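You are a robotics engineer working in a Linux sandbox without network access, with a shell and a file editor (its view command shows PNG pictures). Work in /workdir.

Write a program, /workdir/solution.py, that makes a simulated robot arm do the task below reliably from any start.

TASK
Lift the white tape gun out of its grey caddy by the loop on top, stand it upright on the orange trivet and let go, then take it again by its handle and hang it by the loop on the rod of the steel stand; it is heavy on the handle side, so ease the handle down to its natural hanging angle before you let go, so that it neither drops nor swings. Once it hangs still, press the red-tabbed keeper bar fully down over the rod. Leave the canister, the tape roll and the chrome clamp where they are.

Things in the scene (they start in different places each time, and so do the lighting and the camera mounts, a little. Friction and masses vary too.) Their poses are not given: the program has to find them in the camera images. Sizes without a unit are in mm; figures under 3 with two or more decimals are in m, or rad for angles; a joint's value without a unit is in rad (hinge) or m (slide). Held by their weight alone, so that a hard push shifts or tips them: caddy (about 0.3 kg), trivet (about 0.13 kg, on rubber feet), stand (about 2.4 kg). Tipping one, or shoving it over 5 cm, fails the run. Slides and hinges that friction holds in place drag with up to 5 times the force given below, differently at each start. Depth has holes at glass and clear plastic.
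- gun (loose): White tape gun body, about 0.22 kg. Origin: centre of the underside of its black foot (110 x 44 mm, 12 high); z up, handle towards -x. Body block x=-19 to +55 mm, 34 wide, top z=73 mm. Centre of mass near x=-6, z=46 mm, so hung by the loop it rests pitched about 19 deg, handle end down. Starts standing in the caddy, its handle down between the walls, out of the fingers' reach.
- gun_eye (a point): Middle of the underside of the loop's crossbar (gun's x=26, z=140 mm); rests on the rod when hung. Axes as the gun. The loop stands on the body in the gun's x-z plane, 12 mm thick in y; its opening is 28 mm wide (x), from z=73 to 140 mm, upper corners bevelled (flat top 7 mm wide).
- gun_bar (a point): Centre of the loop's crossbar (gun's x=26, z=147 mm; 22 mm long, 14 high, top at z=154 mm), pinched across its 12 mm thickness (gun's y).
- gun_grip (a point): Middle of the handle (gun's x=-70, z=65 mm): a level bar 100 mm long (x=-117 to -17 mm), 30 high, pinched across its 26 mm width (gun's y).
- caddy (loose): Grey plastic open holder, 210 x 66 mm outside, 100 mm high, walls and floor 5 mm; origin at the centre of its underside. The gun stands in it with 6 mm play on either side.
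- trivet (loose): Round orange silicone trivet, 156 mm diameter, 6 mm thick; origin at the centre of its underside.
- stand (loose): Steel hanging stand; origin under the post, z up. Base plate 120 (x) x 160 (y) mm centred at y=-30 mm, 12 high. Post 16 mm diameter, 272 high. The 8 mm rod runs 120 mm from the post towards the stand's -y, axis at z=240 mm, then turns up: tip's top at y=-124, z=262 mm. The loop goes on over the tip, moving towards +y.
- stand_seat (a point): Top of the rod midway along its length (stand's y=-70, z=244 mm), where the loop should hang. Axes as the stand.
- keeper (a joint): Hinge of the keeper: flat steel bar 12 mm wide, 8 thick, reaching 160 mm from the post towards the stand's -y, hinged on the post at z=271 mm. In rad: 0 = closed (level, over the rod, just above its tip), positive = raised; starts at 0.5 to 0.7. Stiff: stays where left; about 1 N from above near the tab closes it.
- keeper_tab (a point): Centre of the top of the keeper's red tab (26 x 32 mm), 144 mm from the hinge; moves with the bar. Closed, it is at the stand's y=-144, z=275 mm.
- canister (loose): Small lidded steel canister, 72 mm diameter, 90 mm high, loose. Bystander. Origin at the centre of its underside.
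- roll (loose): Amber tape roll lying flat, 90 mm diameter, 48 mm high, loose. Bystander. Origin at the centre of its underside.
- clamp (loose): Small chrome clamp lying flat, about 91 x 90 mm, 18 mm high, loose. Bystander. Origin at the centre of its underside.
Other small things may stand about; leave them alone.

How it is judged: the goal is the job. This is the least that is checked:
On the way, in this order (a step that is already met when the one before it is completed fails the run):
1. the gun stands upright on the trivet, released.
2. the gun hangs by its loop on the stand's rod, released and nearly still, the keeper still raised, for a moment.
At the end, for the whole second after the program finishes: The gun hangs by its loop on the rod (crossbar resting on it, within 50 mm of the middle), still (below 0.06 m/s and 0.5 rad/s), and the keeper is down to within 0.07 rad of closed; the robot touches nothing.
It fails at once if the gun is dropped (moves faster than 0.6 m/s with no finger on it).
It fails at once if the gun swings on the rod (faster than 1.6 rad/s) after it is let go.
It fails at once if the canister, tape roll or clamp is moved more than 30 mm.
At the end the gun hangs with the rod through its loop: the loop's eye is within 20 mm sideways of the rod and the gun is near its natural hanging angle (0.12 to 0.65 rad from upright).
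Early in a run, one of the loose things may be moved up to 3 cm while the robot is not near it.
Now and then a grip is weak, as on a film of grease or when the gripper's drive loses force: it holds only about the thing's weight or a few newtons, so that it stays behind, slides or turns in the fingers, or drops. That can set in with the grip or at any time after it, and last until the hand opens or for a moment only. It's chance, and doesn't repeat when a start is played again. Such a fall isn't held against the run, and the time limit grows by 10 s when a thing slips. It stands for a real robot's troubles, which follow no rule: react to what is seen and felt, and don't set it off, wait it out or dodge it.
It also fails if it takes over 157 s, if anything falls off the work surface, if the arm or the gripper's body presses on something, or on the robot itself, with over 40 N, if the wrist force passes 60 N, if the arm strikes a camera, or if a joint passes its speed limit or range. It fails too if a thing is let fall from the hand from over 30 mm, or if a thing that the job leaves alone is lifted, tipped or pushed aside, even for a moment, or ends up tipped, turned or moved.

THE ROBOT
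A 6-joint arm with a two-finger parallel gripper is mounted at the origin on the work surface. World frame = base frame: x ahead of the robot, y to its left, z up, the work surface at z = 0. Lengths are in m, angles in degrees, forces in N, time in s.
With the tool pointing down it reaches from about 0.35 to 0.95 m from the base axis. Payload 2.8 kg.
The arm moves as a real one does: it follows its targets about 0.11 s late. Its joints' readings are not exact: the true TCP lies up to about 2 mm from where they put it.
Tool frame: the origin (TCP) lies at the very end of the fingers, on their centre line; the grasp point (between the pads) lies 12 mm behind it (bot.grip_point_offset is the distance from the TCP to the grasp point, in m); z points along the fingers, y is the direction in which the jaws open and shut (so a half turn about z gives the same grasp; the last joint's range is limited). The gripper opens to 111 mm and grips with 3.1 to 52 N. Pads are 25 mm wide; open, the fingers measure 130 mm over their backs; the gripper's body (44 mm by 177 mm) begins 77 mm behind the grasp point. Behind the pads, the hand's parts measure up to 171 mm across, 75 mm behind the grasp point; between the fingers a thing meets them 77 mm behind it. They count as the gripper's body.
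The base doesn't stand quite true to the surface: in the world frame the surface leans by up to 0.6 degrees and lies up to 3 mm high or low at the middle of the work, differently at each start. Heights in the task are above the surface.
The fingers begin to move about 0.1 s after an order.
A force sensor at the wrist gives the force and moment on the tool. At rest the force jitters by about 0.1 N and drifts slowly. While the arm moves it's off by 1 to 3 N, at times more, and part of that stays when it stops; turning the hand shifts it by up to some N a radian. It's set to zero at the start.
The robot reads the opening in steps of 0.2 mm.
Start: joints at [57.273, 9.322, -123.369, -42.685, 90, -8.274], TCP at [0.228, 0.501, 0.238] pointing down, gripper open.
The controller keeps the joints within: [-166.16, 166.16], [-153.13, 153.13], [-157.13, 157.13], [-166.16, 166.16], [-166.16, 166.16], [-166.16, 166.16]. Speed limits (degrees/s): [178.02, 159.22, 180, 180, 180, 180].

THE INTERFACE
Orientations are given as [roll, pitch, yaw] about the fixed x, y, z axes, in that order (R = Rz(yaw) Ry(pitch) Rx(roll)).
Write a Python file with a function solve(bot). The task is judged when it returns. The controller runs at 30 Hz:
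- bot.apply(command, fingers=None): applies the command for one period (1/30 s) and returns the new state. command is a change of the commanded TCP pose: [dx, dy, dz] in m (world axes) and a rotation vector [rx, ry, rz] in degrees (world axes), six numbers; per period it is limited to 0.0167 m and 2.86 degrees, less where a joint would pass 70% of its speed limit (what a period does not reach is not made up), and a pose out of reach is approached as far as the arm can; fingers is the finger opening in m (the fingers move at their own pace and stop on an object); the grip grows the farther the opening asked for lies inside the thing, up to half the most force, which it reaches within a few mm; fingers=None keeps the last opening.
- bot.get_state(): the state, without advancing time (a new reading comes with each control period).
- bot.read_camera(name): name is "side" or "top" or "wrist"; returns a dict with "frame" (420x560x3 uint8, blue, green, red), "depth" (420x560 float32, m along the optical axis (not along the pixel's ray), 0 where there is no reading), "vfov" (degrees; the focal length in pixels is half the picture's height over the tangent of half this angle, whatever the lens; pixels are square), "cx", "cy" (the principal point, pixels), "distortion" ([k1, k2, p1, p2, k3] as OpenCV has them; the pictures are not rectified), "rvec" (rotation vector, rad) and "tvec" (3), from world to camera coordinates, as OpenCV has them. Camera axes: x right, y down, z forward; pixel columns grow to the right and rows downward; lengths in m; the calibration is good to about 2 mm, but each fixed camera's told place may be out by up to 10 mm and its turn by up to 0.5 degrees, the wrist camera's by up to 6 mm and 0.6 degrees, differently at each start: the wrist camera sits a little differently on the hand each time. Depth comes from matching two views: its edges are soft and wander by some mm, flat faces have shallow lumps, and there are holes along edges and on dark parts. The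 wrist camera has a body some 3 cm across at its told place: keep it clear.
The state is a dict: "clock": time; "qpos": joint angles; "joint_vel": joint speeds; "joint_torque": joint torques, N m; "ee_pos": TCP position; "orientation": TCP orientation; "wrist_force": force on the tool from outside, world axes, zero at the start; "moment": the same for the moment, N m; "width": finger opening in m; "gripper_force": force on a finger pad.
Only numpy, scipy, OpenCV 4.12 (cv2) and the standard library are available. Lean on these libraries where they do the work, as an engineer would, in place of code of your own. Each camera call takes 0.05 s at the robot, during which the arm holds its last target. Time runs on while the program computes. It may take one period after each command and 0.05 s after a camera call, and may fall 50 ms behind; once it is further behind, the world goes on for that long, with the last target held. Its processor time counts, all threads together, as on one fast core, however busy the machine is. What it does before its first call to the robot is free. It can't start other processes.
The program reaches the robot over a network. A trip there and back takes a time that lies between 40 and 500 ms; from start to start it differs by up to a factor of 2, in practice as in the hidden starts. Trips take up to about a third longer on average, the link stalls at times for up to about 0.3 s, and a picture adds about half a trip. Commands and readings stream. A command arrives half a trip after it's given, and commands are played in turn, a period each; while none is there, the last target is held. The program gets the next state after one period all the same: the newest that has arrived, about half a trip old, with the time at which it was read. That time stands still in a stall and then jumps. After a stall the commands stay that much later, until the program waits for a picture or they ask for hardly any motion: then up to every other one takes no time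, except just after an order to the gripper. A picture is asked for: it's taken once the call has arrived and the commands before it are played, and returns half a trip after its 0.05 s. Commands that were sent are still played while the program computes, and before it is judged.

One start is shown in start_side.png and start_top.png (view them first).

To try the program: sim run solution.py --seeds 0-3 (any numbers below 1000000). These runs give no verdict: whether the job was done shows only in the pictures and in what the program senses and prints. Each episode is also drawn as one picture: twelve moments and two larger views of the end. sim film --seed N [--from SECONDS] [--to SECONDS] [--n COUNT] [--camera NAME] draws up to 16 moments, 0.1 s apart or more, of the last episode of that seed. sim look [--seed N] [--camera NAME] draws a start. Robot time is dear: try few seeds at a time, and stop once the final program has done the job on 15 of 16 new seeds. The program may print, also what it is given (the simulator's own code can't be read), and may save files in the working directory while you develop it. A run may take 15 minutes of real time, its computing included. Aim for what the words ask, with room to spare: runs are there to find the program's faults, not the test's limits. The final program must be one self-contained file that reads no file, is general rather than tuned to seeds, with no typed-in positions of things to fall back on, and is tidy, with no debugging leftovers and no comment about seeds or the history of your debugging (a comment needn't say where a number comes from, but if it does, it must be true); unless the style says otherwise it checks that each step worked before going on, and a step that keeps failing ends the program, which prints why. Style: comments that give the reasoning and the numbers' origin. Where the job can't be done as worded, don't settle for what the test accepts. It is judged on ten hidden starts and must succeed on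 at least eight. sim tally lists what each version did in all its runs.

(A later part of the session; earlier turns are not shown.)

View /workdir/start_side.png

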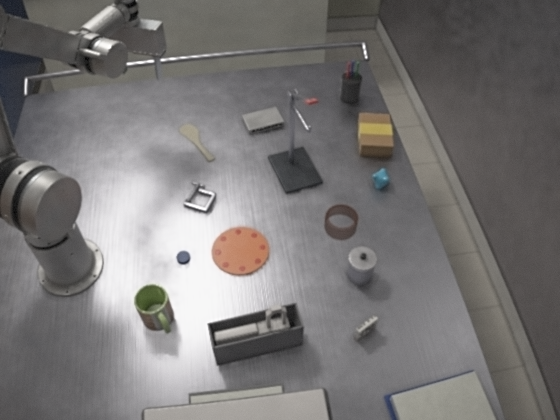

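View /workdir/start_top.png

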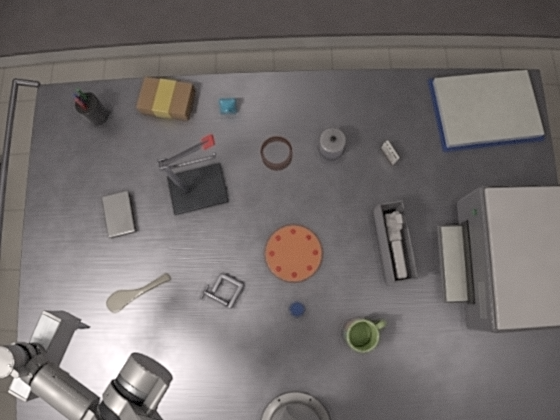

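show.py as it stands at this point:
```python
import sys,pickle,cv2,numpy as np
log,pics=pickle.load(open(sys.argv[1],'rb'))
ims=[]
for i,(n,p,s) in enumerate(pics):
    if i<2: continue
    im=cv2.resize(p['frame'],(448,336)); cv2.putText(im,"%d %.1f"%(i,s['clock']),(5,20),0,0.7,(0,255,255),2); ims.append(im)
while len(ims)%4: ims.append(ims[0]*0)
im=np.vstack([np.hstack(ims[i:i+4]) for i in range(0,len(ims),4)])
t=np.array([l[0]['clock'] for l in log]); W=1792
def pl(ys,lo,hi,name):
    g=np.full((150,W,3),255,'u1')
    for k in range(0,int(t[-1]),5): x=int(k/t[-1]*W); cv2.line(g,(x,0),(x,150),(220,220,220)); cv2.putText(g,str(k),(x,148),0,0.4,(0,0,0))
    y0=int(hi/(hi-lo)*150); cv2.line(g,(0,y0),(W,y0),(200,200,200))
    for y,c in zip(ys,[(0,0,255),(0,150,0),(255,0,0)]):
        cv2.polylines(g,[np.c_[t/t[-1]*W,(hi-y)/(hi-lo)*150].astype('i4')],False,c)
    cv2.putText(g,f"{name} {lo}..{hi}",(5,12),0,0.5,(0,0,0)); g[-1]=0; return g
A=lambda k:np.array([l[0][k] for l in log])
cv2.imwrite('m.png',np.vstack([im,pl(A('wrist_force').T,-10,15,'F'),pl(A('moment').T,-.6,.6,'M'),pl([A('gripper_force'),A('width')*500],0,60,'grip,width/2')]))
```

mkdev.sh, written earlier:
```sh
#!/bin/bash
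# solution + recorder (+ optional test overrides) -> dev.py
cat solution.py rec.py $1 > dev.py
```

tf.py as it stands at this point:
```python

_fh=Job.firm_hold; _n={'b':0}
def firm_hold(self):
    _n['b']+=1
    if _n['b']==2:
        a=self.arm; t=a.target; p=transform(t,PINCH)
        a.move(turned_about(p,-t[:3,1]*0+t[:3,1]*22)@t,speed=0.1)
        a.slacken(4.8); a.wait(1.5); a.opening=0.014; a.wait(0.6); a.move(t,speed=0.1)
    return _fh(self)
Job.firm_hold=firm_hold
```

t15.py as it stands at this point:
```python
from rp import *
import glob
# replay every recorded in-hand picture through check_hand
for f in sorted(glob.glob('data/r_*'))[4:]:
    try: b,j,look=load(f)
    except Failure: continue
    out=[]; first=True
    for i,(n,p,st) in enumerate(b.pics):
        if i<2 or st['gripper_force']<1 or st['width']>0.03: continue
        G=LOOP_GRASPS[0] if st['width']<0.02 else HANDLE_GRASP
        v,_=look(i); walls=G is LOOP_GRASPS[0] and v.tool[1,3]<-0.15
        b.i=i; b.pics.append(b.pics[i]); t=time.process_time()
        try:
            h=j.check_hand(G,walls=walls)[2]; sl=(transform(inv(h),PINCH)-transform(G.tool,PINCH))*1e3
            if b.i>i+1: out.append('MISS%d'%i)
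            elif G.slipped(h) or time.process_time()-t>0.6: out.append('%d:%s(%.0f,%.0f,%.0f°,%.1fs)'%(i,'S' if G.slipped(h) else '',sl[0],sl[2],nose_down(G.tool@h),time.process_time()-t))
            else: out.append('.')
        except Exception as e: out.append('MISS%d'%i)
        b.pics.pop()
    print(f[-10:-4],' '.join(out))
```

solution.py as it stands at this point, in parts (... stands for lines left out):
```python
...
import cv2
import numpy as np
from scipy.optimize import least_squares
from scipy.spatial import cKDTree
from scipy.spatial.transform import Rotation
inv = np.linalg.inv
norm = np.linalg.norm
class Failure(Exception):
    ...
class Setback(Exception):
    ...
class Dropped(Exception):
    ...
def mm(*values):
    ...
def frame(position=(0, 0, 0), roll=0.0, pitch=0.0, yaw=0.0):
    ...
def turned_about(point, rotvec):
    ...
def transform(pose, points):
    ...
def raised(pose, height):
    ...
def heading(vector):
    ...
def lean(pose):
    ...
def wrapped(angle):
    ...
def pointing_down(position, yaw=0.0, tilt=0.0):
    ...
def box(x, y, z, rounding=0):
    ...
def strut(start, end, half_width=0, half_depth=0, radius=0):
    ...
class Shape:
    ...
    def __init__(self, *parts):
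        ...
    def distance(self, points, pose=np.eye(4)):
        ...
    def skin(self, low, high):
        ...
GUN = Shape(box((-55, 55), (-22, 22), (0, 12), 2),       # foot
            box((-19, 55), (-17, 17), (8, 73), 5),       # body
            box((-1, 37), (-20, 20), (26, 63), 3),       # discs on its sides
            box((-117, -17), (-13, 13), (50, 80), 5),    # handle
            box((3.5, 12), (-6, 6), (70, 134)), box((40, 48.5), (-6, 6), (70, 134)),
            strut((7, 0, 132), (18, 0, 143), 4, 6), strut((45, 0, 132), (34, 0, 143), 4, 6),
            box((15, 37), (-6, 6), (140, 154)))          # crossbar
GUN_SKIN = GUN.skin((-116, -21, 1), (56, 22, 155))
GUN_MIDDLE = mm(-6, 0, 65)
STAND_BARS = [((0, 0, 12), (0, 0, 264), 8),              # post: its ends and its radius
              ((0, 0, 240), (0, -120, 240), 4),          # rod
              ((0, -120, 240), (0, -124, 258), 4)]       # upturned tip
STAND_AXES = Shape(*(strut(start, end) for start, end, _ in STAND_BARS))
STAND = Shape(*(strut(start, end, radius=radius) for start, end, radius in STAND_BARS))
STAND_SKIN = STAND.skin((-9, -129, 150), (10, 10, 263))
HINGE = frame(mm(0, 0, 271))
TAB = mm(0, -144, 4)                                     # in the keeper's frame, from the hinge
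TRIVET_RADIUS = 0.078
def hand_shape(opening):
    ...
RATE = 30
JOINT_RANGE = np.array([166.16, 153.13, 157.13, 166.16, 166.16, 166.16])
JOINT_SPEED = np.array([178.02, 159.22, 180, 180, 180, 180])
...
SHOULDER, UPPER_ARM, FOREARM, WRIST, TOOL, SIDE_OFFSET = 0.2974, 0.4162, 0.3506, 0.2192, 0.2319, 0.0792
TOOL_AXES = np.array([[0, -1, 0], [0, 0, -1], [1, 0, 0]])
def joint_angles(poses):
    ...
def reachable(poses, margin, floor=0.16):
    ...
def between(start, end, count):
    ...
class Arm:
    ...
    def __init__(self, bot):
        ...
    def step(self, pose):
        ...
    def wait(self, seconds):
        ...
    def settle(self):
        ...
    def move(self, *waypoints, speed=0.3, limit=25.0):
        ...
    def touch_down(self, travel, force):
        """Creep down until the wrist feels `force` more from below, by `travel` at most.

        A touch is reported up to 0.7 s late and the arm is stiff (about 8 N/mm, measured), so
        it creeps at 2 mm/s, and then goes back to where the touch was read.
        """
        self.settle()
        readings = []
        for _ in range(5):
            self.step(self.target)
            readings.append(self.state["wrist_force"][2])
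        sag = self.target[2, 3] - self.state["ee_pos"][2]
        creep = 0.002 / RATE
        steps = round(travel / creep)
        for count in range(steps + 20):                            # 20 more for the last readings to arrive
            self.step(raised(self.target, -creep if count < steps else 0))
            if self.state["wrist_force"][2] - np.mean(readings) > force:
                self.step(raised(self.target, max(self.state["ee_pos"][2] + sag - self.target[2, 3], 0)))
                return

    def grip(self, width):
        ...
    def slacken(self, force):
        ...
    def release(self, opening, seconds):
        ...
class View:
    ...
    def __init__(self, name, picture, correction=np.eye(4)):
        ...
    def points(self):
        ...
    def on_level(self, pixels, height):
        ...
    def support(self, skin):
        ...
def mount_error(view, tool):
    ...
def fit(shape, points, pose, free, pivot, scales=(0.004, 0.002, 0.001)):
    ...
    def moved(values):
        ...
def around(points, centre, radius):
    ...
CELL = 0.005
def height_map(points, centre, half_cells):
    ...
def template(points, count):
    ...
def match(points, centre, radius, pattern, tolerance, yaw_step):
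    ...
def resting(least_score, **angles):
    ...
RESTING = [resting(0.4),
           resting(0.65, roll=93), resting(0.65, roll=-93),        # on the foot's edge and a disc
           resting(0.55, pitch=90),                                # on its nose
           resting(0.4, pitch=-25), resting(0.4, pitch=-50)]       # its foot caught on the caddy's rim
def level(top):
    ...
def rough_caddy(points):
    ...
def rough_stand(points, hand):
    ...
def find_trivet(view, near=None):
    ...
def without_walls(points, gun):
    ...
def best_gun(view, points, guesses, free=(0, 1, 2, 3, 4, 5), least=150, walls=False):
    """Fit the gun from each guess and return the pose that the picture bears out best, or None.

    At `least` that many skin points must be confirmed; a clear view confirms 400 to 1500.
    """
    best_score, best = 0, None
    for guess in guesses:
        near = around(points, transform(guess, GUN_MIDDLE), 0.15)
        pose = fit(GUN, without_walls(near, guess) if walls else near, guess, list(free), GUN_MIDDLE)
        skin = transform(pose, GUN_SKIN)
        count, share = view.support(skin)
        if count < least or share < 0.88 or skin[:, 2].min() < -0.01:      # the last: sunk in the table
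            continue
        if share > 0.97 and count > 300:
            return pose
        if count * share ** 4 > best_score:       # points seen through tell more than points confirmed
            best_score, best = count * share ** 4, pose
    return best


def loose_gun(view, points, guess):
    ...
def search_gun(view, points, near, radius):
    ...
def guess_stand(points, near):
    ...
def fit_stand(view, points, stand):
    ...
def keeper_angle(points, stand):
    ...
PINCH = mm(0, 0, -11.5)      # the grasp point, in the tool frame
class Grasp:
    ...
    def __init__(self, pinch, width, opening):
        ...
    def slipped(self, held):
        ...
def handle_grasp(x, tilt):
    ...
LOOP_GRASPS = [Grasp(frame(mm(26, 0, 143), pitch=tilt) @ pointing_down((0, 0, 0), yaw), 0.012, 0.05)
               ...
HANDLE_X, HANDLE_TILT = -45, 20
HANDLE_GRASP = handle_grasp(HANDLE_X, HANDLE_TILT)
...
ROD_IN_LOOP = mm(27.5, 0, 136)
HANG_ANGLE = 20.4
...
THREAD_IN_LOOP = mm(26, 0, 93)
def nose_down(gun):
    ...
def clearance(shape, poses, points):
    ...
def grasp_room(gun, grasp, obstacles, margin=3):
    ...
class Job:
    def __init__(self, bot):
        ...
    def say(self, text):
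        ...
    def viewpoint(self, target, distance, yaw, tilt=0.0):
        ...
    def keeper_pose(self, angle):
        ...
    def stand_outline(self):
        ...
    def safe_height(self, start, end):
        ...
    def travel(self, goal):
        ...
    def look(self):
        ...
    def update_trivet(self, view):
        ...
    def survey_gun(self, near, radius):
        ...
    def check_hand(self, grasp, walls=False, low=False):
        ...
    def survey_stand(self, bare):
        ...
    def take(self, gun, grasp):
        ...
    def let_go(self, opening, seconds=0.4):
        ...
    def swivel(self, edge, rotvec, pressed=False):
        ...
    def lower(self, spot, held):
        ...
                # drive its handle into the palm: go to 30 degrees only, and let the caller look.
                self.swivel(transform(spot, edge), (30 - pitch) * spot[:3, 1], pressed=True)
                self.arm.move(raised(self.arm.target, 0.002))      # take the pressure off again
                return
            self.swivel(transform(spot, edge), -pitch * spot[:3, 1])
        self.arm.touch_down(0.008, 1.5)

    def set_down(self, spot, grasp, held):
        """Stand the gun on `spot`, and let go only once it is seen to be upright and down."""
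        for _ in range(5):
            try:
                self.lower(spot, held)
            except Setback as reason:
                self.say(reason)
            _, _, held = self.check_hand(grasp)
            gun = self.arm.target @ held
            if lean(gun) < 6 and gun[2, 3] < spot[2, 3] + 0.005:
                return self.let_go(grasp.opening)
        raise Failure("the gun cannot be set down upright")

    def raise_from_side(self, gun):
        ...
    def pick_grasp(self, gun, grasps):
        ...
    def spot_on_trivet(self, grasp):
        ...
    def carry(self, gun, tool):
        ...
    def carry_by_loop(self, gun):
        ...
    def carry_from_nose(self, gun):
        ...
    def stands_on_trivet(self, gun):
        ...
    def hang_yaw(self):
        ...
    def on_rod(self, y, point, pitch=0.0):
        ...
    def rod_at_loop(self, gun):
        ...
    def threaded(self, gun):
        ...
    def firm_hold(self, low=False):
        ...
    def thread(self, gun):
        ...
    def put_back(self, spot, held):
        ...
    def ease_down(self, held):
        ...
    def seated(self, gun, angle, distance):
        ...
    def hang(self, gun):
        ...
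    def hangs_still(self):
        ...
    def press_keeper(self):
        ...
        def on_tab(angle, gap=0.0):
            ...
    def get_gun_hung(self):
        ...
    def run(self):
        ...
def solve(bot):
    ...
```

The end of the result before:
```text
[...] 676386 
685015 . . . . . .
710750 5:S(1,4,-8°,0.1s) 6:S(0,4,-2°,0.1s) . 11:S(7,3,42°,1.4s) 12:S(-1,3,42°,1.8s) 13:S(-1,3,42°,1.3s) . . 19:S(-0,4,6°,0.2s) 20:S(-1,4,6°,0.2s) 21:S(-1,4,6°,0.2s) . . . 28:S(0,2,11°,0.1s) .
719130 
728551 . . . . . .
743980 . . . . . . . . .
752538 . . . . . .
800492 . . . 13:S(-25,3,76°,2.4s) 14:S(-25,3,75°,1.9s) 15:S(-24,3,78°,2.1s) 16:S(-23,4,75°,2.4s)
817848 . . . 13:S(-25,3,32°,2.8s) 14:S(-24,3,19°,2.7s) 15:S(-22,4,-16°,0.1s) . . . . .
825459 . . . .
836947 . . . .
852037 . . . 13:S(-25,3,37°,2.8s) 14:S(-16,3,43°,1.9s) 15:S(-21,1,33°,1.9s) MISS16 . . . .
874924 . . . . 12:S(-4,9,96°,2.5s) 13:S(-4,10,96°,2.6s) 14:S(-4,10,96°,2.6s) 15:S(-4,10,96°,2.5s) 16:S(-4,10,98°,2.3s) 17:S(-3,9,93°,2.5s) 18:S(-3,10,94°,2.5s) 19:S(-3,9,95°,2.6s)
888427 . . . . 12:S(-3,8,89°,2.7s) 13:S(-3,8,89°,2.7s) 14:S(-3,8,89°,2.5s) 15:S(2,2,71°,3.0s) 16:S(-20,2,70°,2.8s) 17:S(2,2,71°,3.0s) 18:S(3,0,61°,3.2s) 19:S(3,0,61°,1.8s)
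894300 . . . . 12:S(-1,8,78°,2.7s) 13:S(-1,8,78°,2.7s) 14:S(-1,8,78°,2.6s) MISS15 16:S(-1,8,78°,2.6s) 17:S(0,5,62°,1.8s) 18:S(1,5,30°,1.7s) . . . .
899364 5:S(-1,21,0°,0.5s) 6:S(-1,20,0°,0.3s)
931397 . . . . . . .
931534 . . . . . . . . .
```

```bash
cd /workdir; python3 - <<'E'
s=open('solution.py').read()
a='''        if share > 0.97 and count > 300:
            return pose
'''
assert a in s
s=s.replace(a,'''        shift = norm(transform(pose, GUN_MIDDLE) - transform(guess, GUN_MIDDLE))
        if guess is guesses[0] and share > 0.97 and count > 300 and shift < 0.005:
            return pose                           # just where it was expected: no need to try the rest
''')
open('solution.py','w').write(s)
E
OMP_NUM_THREADS=1 OPENBLAS_NUM_THREADS=1 python3 t15.py | grep -v "^800492\|^817848\|^852037\|^874924"; ./mkdev.sh tf.py; sim run dev.py --seeds 15
```

```text
658912 . . . 15:S(-13,1,-5°,3.6s)
675400 . . . . . .
675608 . . . . . .
675615 . . . . . .
676173 . . . . . .
676386 
685015 . . . . . .
710750 5:S(1,4,-8°,2.6s) 6:S(0,4,-2°,2.5s) . 11:S(7,3,42°,3.1s) 12:S(-1,3,42°,3.1s) 13:S(-1,3,42°,3.0s) . . 19:S(-0,4,6°,3.1s) 20:S(-1,4,6°,3.0s) 21:S(-1,4,6°,3.1s) . . . 28:S(-0,2,11°,3.4s) .
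719130 
728551 . . . . . .
743980 . . . . . . . . 25:(-0,1,-0°,3.6s)
752538 . . . . . .
825459 . . . .
836947 . . . .
888427 . . . 11:(-1,0,4°,3.2s) 12:S(-3,8,89°,2.7s) 13:S(-3,8,89°,2.6s) 14:S(-3,8,89°,2.5s) 15:S(2,2,71°,3.0s) 16:S(-20,2,70°,2.8s) 17:S(2,2,71°,2.9s) 18:S(3,0,61°,3.2s) 19:S(3,0,61°,3.1s)
894300 . . . . 12:S(-1,8,78°,2.7s) 13:S(-1,8,78°,2.7s) 14:S(-1,8,78°,2.7s) MISS15 16:S(-1,8,78°,2.6s) 17:S(0,5,62°,3.1s) 18:S(1,5,30°,3.2s) . . . .
899364 5:S(-1,21,1°,2.5s) 6:S(-1,20,1°,2.5s)
931397 . . . . . . .
931534 . . . . . . . 17:(-1,2,5°,2.9s) 18:(-0,3,5°,3.3s)
seed 15: ran (37.19 s, 0.75 s of it while the program computed)
  peaks (forces smoothed over 0.04 s; joint_speed as a share of its limit): {'wrist_N': 7.79, 'joint_speed': 0.42}
  printed:
      26.2 s  the gun stands on the trivet
    Traceback (most recent call last):
      File "/workdir/dev.py", line 1187, in solve
        try: _solve(r)
             ~~~~~~^^^
      File "/workdir/dev.py", line 1172, in solve
        Job(bot).run()
        ~~~~~~~~~~~~^^
      File "/workdir/dev.py", line 1157, in run
        self.get_gun_hung()
        ~~~~~~~~~~~~~~~~~^^
      File "/workdir/dev.py", line 1129, in get_gun_hung
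        self.hang(gun)
        ~~~~~~~~~^^^^^
      File "/workdir/dev.py", line 1061, in hang
        self.thread(spot)
        ~~~~~~~~~~~^^^^^^
      File "/workdir/dev.py", line 998, in thread
        _, _, held = self.firm_hold(low=True)
                     ~~~~~~~~~~~~~~^^^^^^^^^^
    TypeError: firm_hold() got an unexpected keyword argument 'low'
    
    /workdir/data/r_179922973758.pkl
seed 15 drawn, picture: /workdir/pics/film_42_15.png
1 run
```

```bash
cd /workdir; sed -i 's/def firm_hold(self):/def firm_hold(self,low=False):/; s/return _fh(self)/return _fh(self,low)/' tf.py; ./mkdev.sh tf.py; sim run dev.py --seeds 15;  sim run solution.py --seeds 200-207
```

```text
seed 15: ran (96.14 s, 15.76 s of it while the program computed)
  peaks (forces smoothed over 0.04 s; joint_speed as a share of its limit): {'wrist_N': 10.57, 'joint_speed': 0.49}
  printed:
      25.9 s  the gun stands on the trivet
      46.0 s  the gun has moved in the fingers
      52.5 s  the gun is turned 74 degrees; tipping it back on its edge
      60.6 s  the gun is turned 81 degrees; tipping it back on its edge
      68.3 s  the gun is turned 88 degrees; tipping it back on its edge
      76.5 s  the gun is turned 88 degrees; tipping it back on its edge
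      84.6 s  the gun is turned 88 degrees; tipping it back on its edge
    Stopped: the gun cannot be set down upright.
    /workdir/data/r_179922987479.pkl
seed 15 drawn, picture: /workdir/pics/film_43_15.png
1 run
seed 200: ran (108.82 s, 8.51 s of it while the program computed)
  peaks (forces smoothed over 0.04 s; joint_speed as a share of its limit): {'wrist_N': 18.76, 'joint_speed': 0.55}
  printed:
      29.1 s  the gun stands on the trivet
      40.6 s  the gun has moved in the fingers
      56.0 s  the loop did not get onto the rod; the gun is back on its foot
      87.0 s  letting go on the rod at 20.4 degrees
      93.2 s  the gun hangs still at 21.1 degrees; the keeper is at 36.3
     107.0 s  the gun hangs still at 21.0 degrees; the keeper is at 0.3
     107.0 s  done
seed 201: ran (91.99 s, 2.42 s of it while the program computed)
  peaks (forces smoothed over 0.04 s; joint_speed as a share of its limit): {'wrist_N': 12.7, 'joint_speed': 0.55}
  printed:
      14.3 s  the gun is turned -9 degrees; tipping it back on its edge
      22.5 s  the gun has moved in the fingers
      46.8 s  the gun stands on the trivet
      71.6 s  letting go on the rod at 20.7 degrees
      77.7 s  the gun hangs still at 21.0 degrees; the keeper is at 34.5
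      90.2 s  the gun hangs still at 21.0 degrees; the keeper is at 0.0
      90.2 s  done
seed 202: ran (71.86 s, 1.74 s of it while the program computed)
  peaks (forces smoothed over 0.04 s; joint_speed as a share of its limit): {'wrist_N': 14.75, 'joint_speed': 0.55}
  printed:
      27.6 s  the gun stands on the trivet
      50.4 s  letting go on the rod at 20.6 degrees
      56.1 s  the gun hangs still at 20.3 degrees; the keeper is at 33.2
      70.2 s  the gun hangs still at 20.5 degrees; the keeper is at 0.2
      70.2 s  done
seed 203: ran (68.59 s, 0.76 s of it while the program computed)
  peaks (forces smoothed over 0.04 s; joint_speed as a share of its limit): {'wrist_N': 12.07, 'joint_speed': 0.55}
  printed:
      27.0 s  the gun stands on the trivet
      49.8 s  letting go on the rod at 20.7 degrees
      55.6 s  the gun hangs still at 21.3 degrees; the keeper is at 29.1
      66.9 s  the gun hangs still at 21.1 degrees; the keeper is at 0.4
      66.9 s  done
seed 204: ran (71.1 s, 0.66 s of it while the program computed)
  peaks (forces smoothed over 0.04 s; joint_speed as a share of its limit): {'wrist_N': 15.05, 'joint_speed': 0.54}
  printed:
      27.6 s  the gun stands on the trivet
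      51.1 s  letting go on the rod at 20.5 degrees
      57.3 s  the gun hangs still at 20.1 degrees; the keeper is at 33.9
      69.3 s  the gun hangs still at 20.2 degrees; the keeper is at 0.2
      69.3 s  done
seed 205: ran (73.48 s, 1.27 s of it while the program computed)
  peaks (forces smoothed over 0.04 s; joint_speed as a share of its limit): {'wrist_N': 15.61, 'joint_speed': 0.55}
  printed:
      28.5 s  the gun stands on the trivet
      53.3 s  letting go on the rod at 20.6 degrees
      59.7 s  the gun hangs still at 20.9 degrees; the keeper is at 32.9
      71.7 s  the gun hangs still at 20.9 degrees; the keeper is at 0.1
      71.7 s  done
seed 206: ran (75.66 s, 0.86 s of it while the program computed)
  peaks (forces smoothed over 0.04 s; joint_speed as a share of its limit): {'wrist_N': 13.61, 'joint_speed': 0.54}
  printed:
      29.9 s  the gun stands on the trivet
      54.8 s  letting go on the rod at 20.4 degrees
      61.0 s  the gun hangs still at 21.0 degrees; the keeper is at 37.1
      73.8 s  the gun hangs still at 20.9 degrees; the keeper is at 0.6
      73.8 s  done
seed 207: ran (94.82 s, 4.2 s of it while the program computed)
  peaks (forces smoothed over 0.04 s; joint_speed as a share of its limit): {'wrist_N': 14.05, 'joint_speed': 0.55}
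  printed:
      14.1 s  the gun is turned -8 degrees; tipping it back on its edge
      23.2 s  the gun has moved in the fingers
      49.4 s  the gun stands on the trivet
      74.0 s  letting go on the rod at 20.9 degrees
      80.1 s  the gun hangs still at 20.5 degrees; the keeper is at 30.7
      93.0 s  the gun hangs still at 20.5 degrees; the keeper is at 0.0
      93.0 s  done
seed 200 drawn, picture: /workdir/pics/film_51_200.png
seed 201 drawn, picture: /workdir/pics/film_51_201.png
seed 202 drawn, picture: /workdir/pics/film_51_202.png
seed 203 drawn, picture: /workdir/pics/film_51_203.png
seed 204 drawn, picture: /workdir/pics/film_51_204.png
seed 205 drawn, picture: /workdir/pics/film_51_205.png
seed 206 drawn, picture: /workdir/pics/film_51_206.png
seed 207 drawn, picture: /workdir/pics/film_51_207.png
8 run
```

```bash
cd /workdir; python3 - <<'E'
s=open('solution.py').read()
def sub(a,b):
    global s
    assert a in s,a
    s=s.replace(a,b)
sub('''        for _ in range(5):
            try:
                self.lower(spot, held)
''','''        for _ in range(5):
            if nose_down(self.arm.target @ held) > 66:             # tipping back worked from 59, not from 74
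                return self.set_on_nose(spot, grasp, held)
            try:
                self.lower(spot, held)
''')
sub("    def set_down(",'''    def set_on_nose(self, spot, grasp, held):
        """Rest the gun on its front face (73 mm long, centred on `spot`), to be taken afresh from there."""
        self.say("the gun hangs too steeply to be tipped back; resting it on its nose")
        tool = spot @ frame(mm(-36, 0, 55), pitch=90) @ inv(held)
        self.arm.move(raised(tool, 0.04), speed=0.12)
        self.arm.move(raised(tool, 0.005), speed=0.04, limit=15)
        self.arm.touch_down(0.012, 1.5)
        self.let_go(grasp.opening)

    def set_down(''')
sub("the gun is back on its foot","the gun is set down again")
open('solution.py','w').write(s)
E
./mkdev.sh tf.py; sim run dev.py --seeds 15
```

```text
seed 15: ran (151.05 s, 17.27 s of it while the program computed)
  peaks (forces smoothed over 0.04 s; joint_speed as a share of its limit): {'wrist_N': 22.16, 'joint_speed': 0.54}
  printed:
      26.0 s  the gun stands on the trivet
      36.0 s  the gun has moved in the fingers
      48.0 s  the loop did not get onto the rod; the gun is set down again
      66.7 s  the gun has moved in the fingers
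      80.2 s  the loop did not get onto the rod; the gun is set down again
      93.8 s  the gun has moved in the fingers
     105.5 s  the loop did not get onto the rod; the gun is set down again
     131.5 s  letting go on the rod at 20.4 degrees
     137.2 s  the gun hangs still at 20.1 degrees; the keeper is at 31.1
     149.0 s  the gun hangs still at 20.2 degrees; the keeper is at -0.1
     149.0 s  done
    /workdir/data/r_179923046673.pkl
seed 15 drawn, picture: /workdir/pics/film_52_15.png
1 run
```

```bash
cd /workdir; sed "s/sorted(glob.glob('data\/r_\*'))\[4:\]/['data\/r_179923046673.pkl']/" t15.py > t16.py; python3 t16.py; python3 show.py data/r_179923046673.pkl; python3 -c "
import cv2,numpy as np;i=cv2.imread('m.png');cv2.imwrite('m.png',np.vstack([i[672:2016],i[-450:]]))"
```

View /workdir/m.png

```text
046673 . . . 11:S(4,21,1°,3.2s) 12:S(4,21,1°,3.1s) 13:S(4,21,1°,3.2s) 17:S(5,19,2°,3.1s) 18:S(5,19,2°,3.2s) 19:S(5,19,2°,3.3s) 23:S(-0,0,5°,3.3s) 24:(-0,0,5°,3.1s) 25:S(0,0,5°,3.1s) . . . .
```

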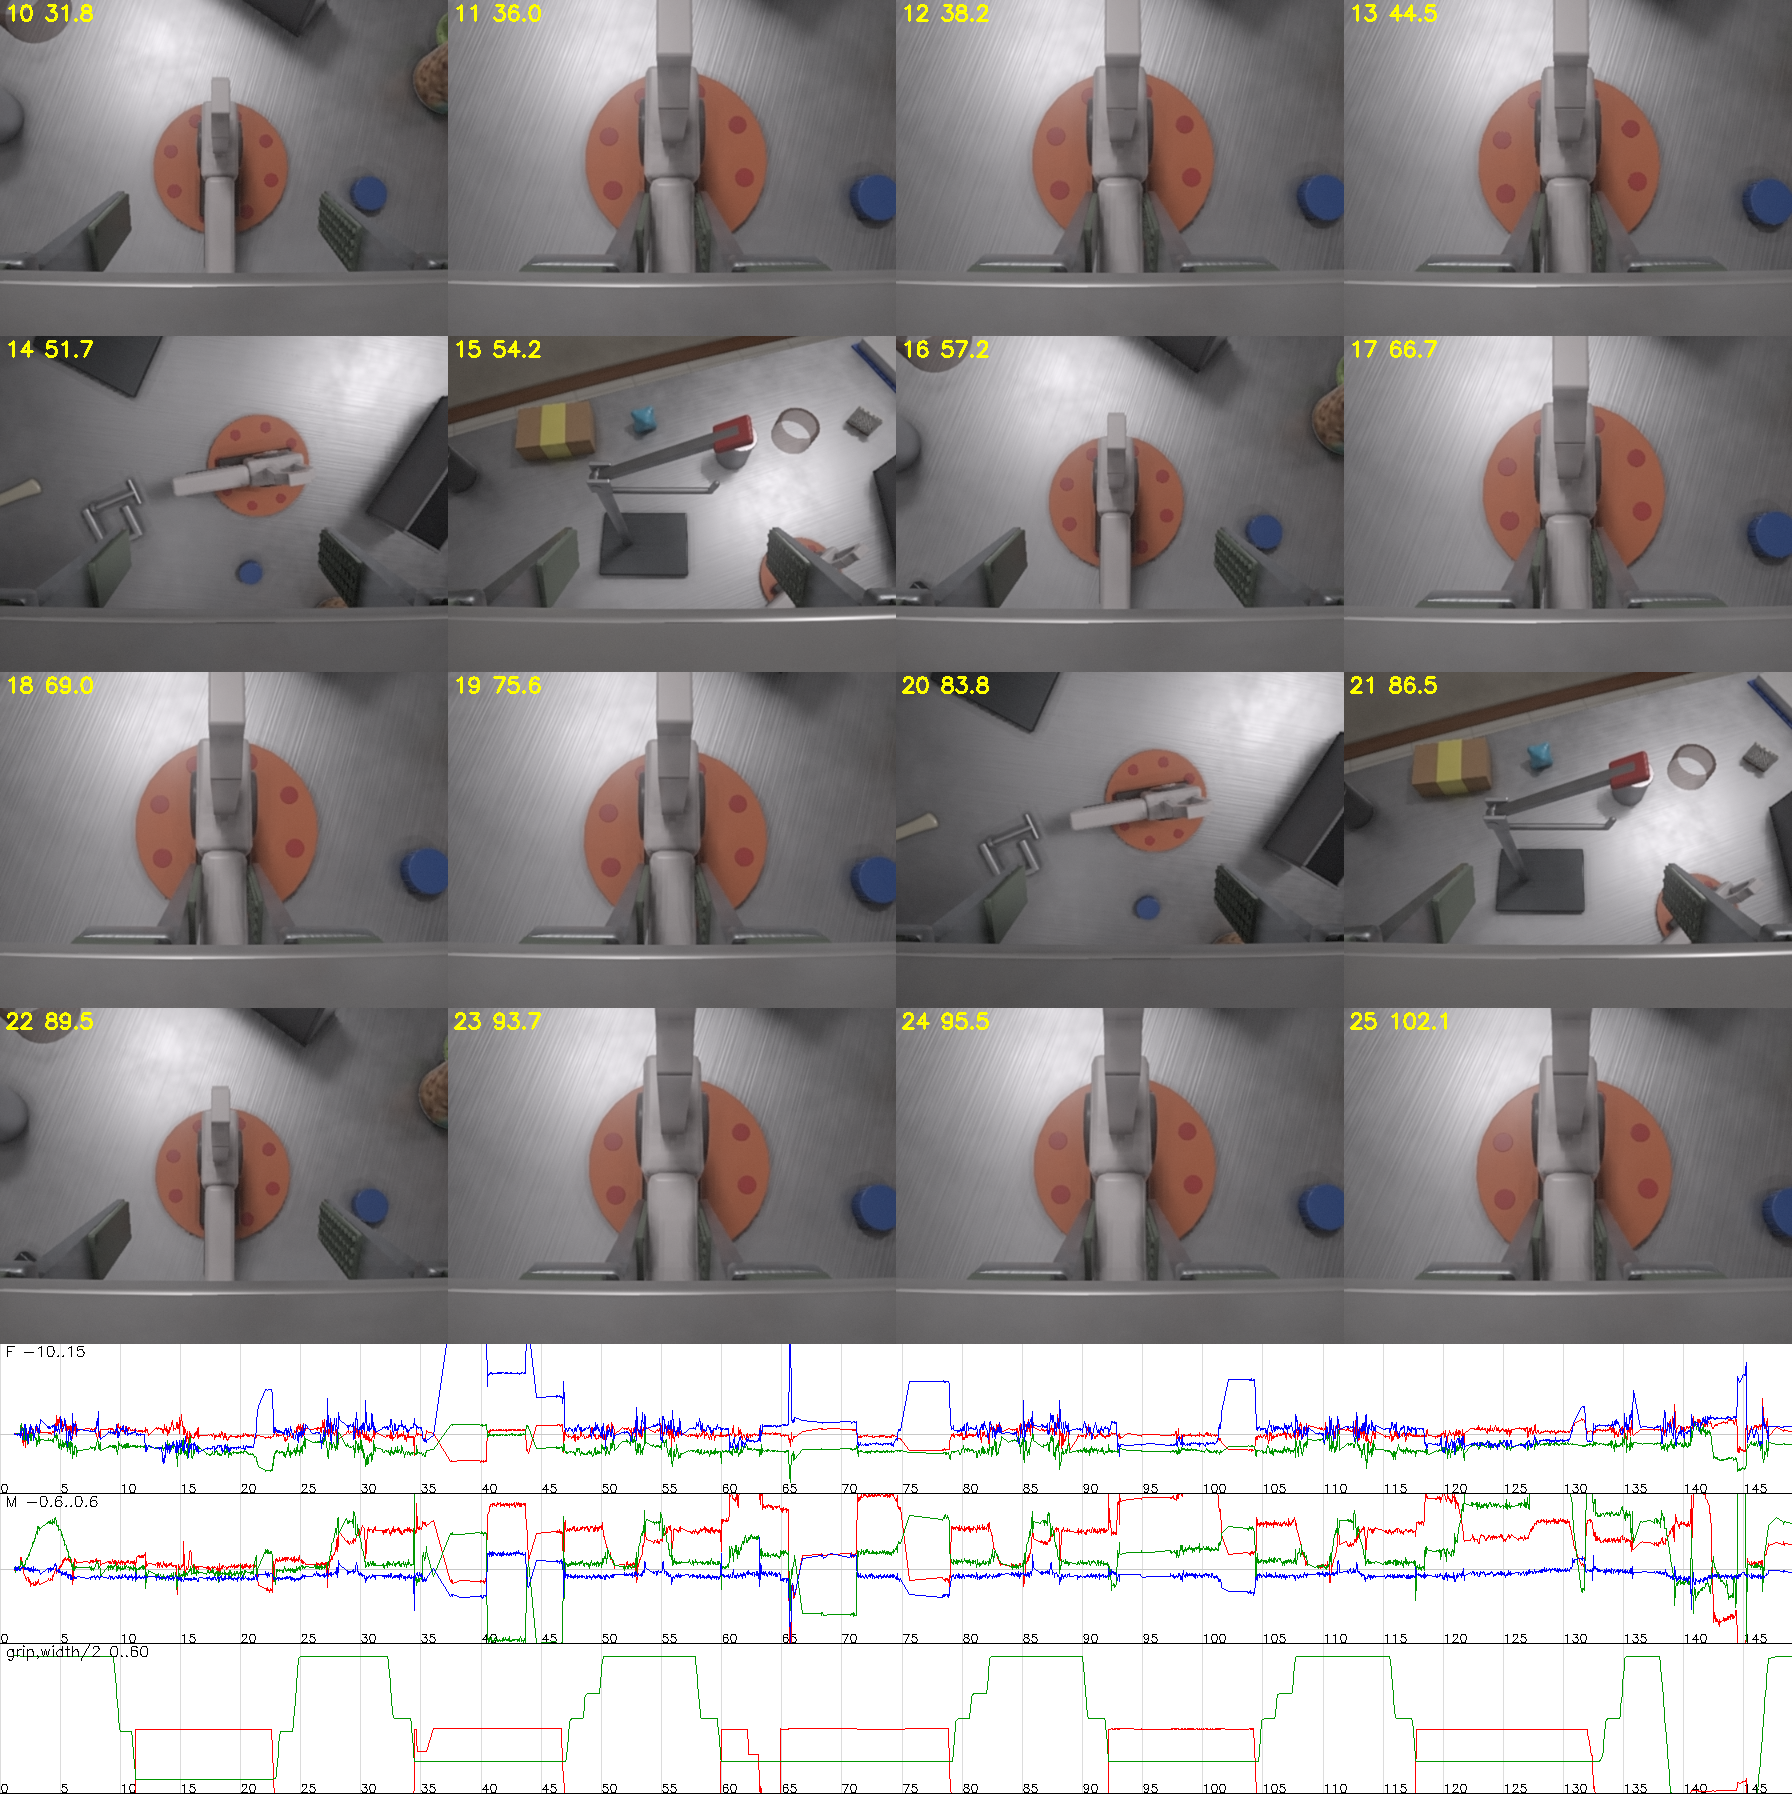

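```bash
cd /workdir; python3 - <<'E'
s=open('solution.py').read()
i=s.index("        for _ in range(5):\n            if nose_down(self.arm.target @ held) > 66"); j=s.index('        raise Failure("the gun cannot be set down upright")')
s=s[:i]+'''        for _ in range(6):
            gun = self.arm.target @ held
            if lean(gun) < 6 and gun[2, 3] < spot[2, 3] + 0.005:
                return self.let_go(grasp.opening)
            if nose_down(gun) > 66:                                # tipping back worked from 59, not from 74
                return self.set_on_nose(spot, grasp, held)
            try:
                self.lower(spot, held)
            except Setback as reason:
                self.say(reason)
            _, _, held = self.check_hand(grasp)
'''+s[j:]
open('solution.py','w').write(s)
E
cat > tf.py <<'E'

_fh=Job.firm_hold; _n={'b':0}
def firm_hold(self,low=False):
    if not low and not _n['b']:
        _n['b']=1
        a=self.arm; t=a.target; p=transform(t,PINCH)
        a.move(turned_about(p,t[:3,1]*22)@t,speed=0.1)
        a.slacken(4.7); a.wait(1.0); a.opening=0.014; a.wait(0.6); a.move(t,speed=0.1)
    return _fh(self,low)
Job.firm_hold=firm_hold
_sd=Job.set_down
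def set_down(self,spot,grasp,held):
    if _n['b']==1:
        _n['b']=2; print("pitch",nose_down(self.arm.target@held)); return self.set_on_nose(spot,grasp,held)
    return _sd(self,spot,grasp,held)
Job.set_down=set_down
E
./mkdev.sh tf.py; sim run dev.py --seeds 15
```

```text
seed 15: ran (142.27 s, 6.81 s of it while the program computed)
  peaks (forces smoothed over 0.04 s; joint_speed as a share of its limit): {'wrist_N': 12.58, 'joint_speed': 0.54}
  printed:
      25.8 s  the gun stands on the trivet
      41.8 s  the gun slipped out of the fingers
      49.7 s  the gun lies on its nose; standing it up
    pitch 40.73797918545703
      60.7 s  the gun hangs too steeply to be tipped back; resting it on its nose
      72.5 s  the gun lies on its nose; standing it up
      82.6 s  the gun is turned 36 degrees; tipping it back on its edge
      88.7 s  the gun is turned 29 degrees; tipping it back on its edge
     122.9 s  letting go on the rod at 20.4 degrees
     129.1 s  the gun hangs still at 20.1 degrees; the keeper is at 30.8
     140.6 s  the gun hangs still at 20.2 degrees; the keeper is at -0.0
     140.6 s  done
    /workdir/data/r_179923071200.pkl
seed 15 drawn, picture: /workdir/pics/film_53_15.png
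1 run
```

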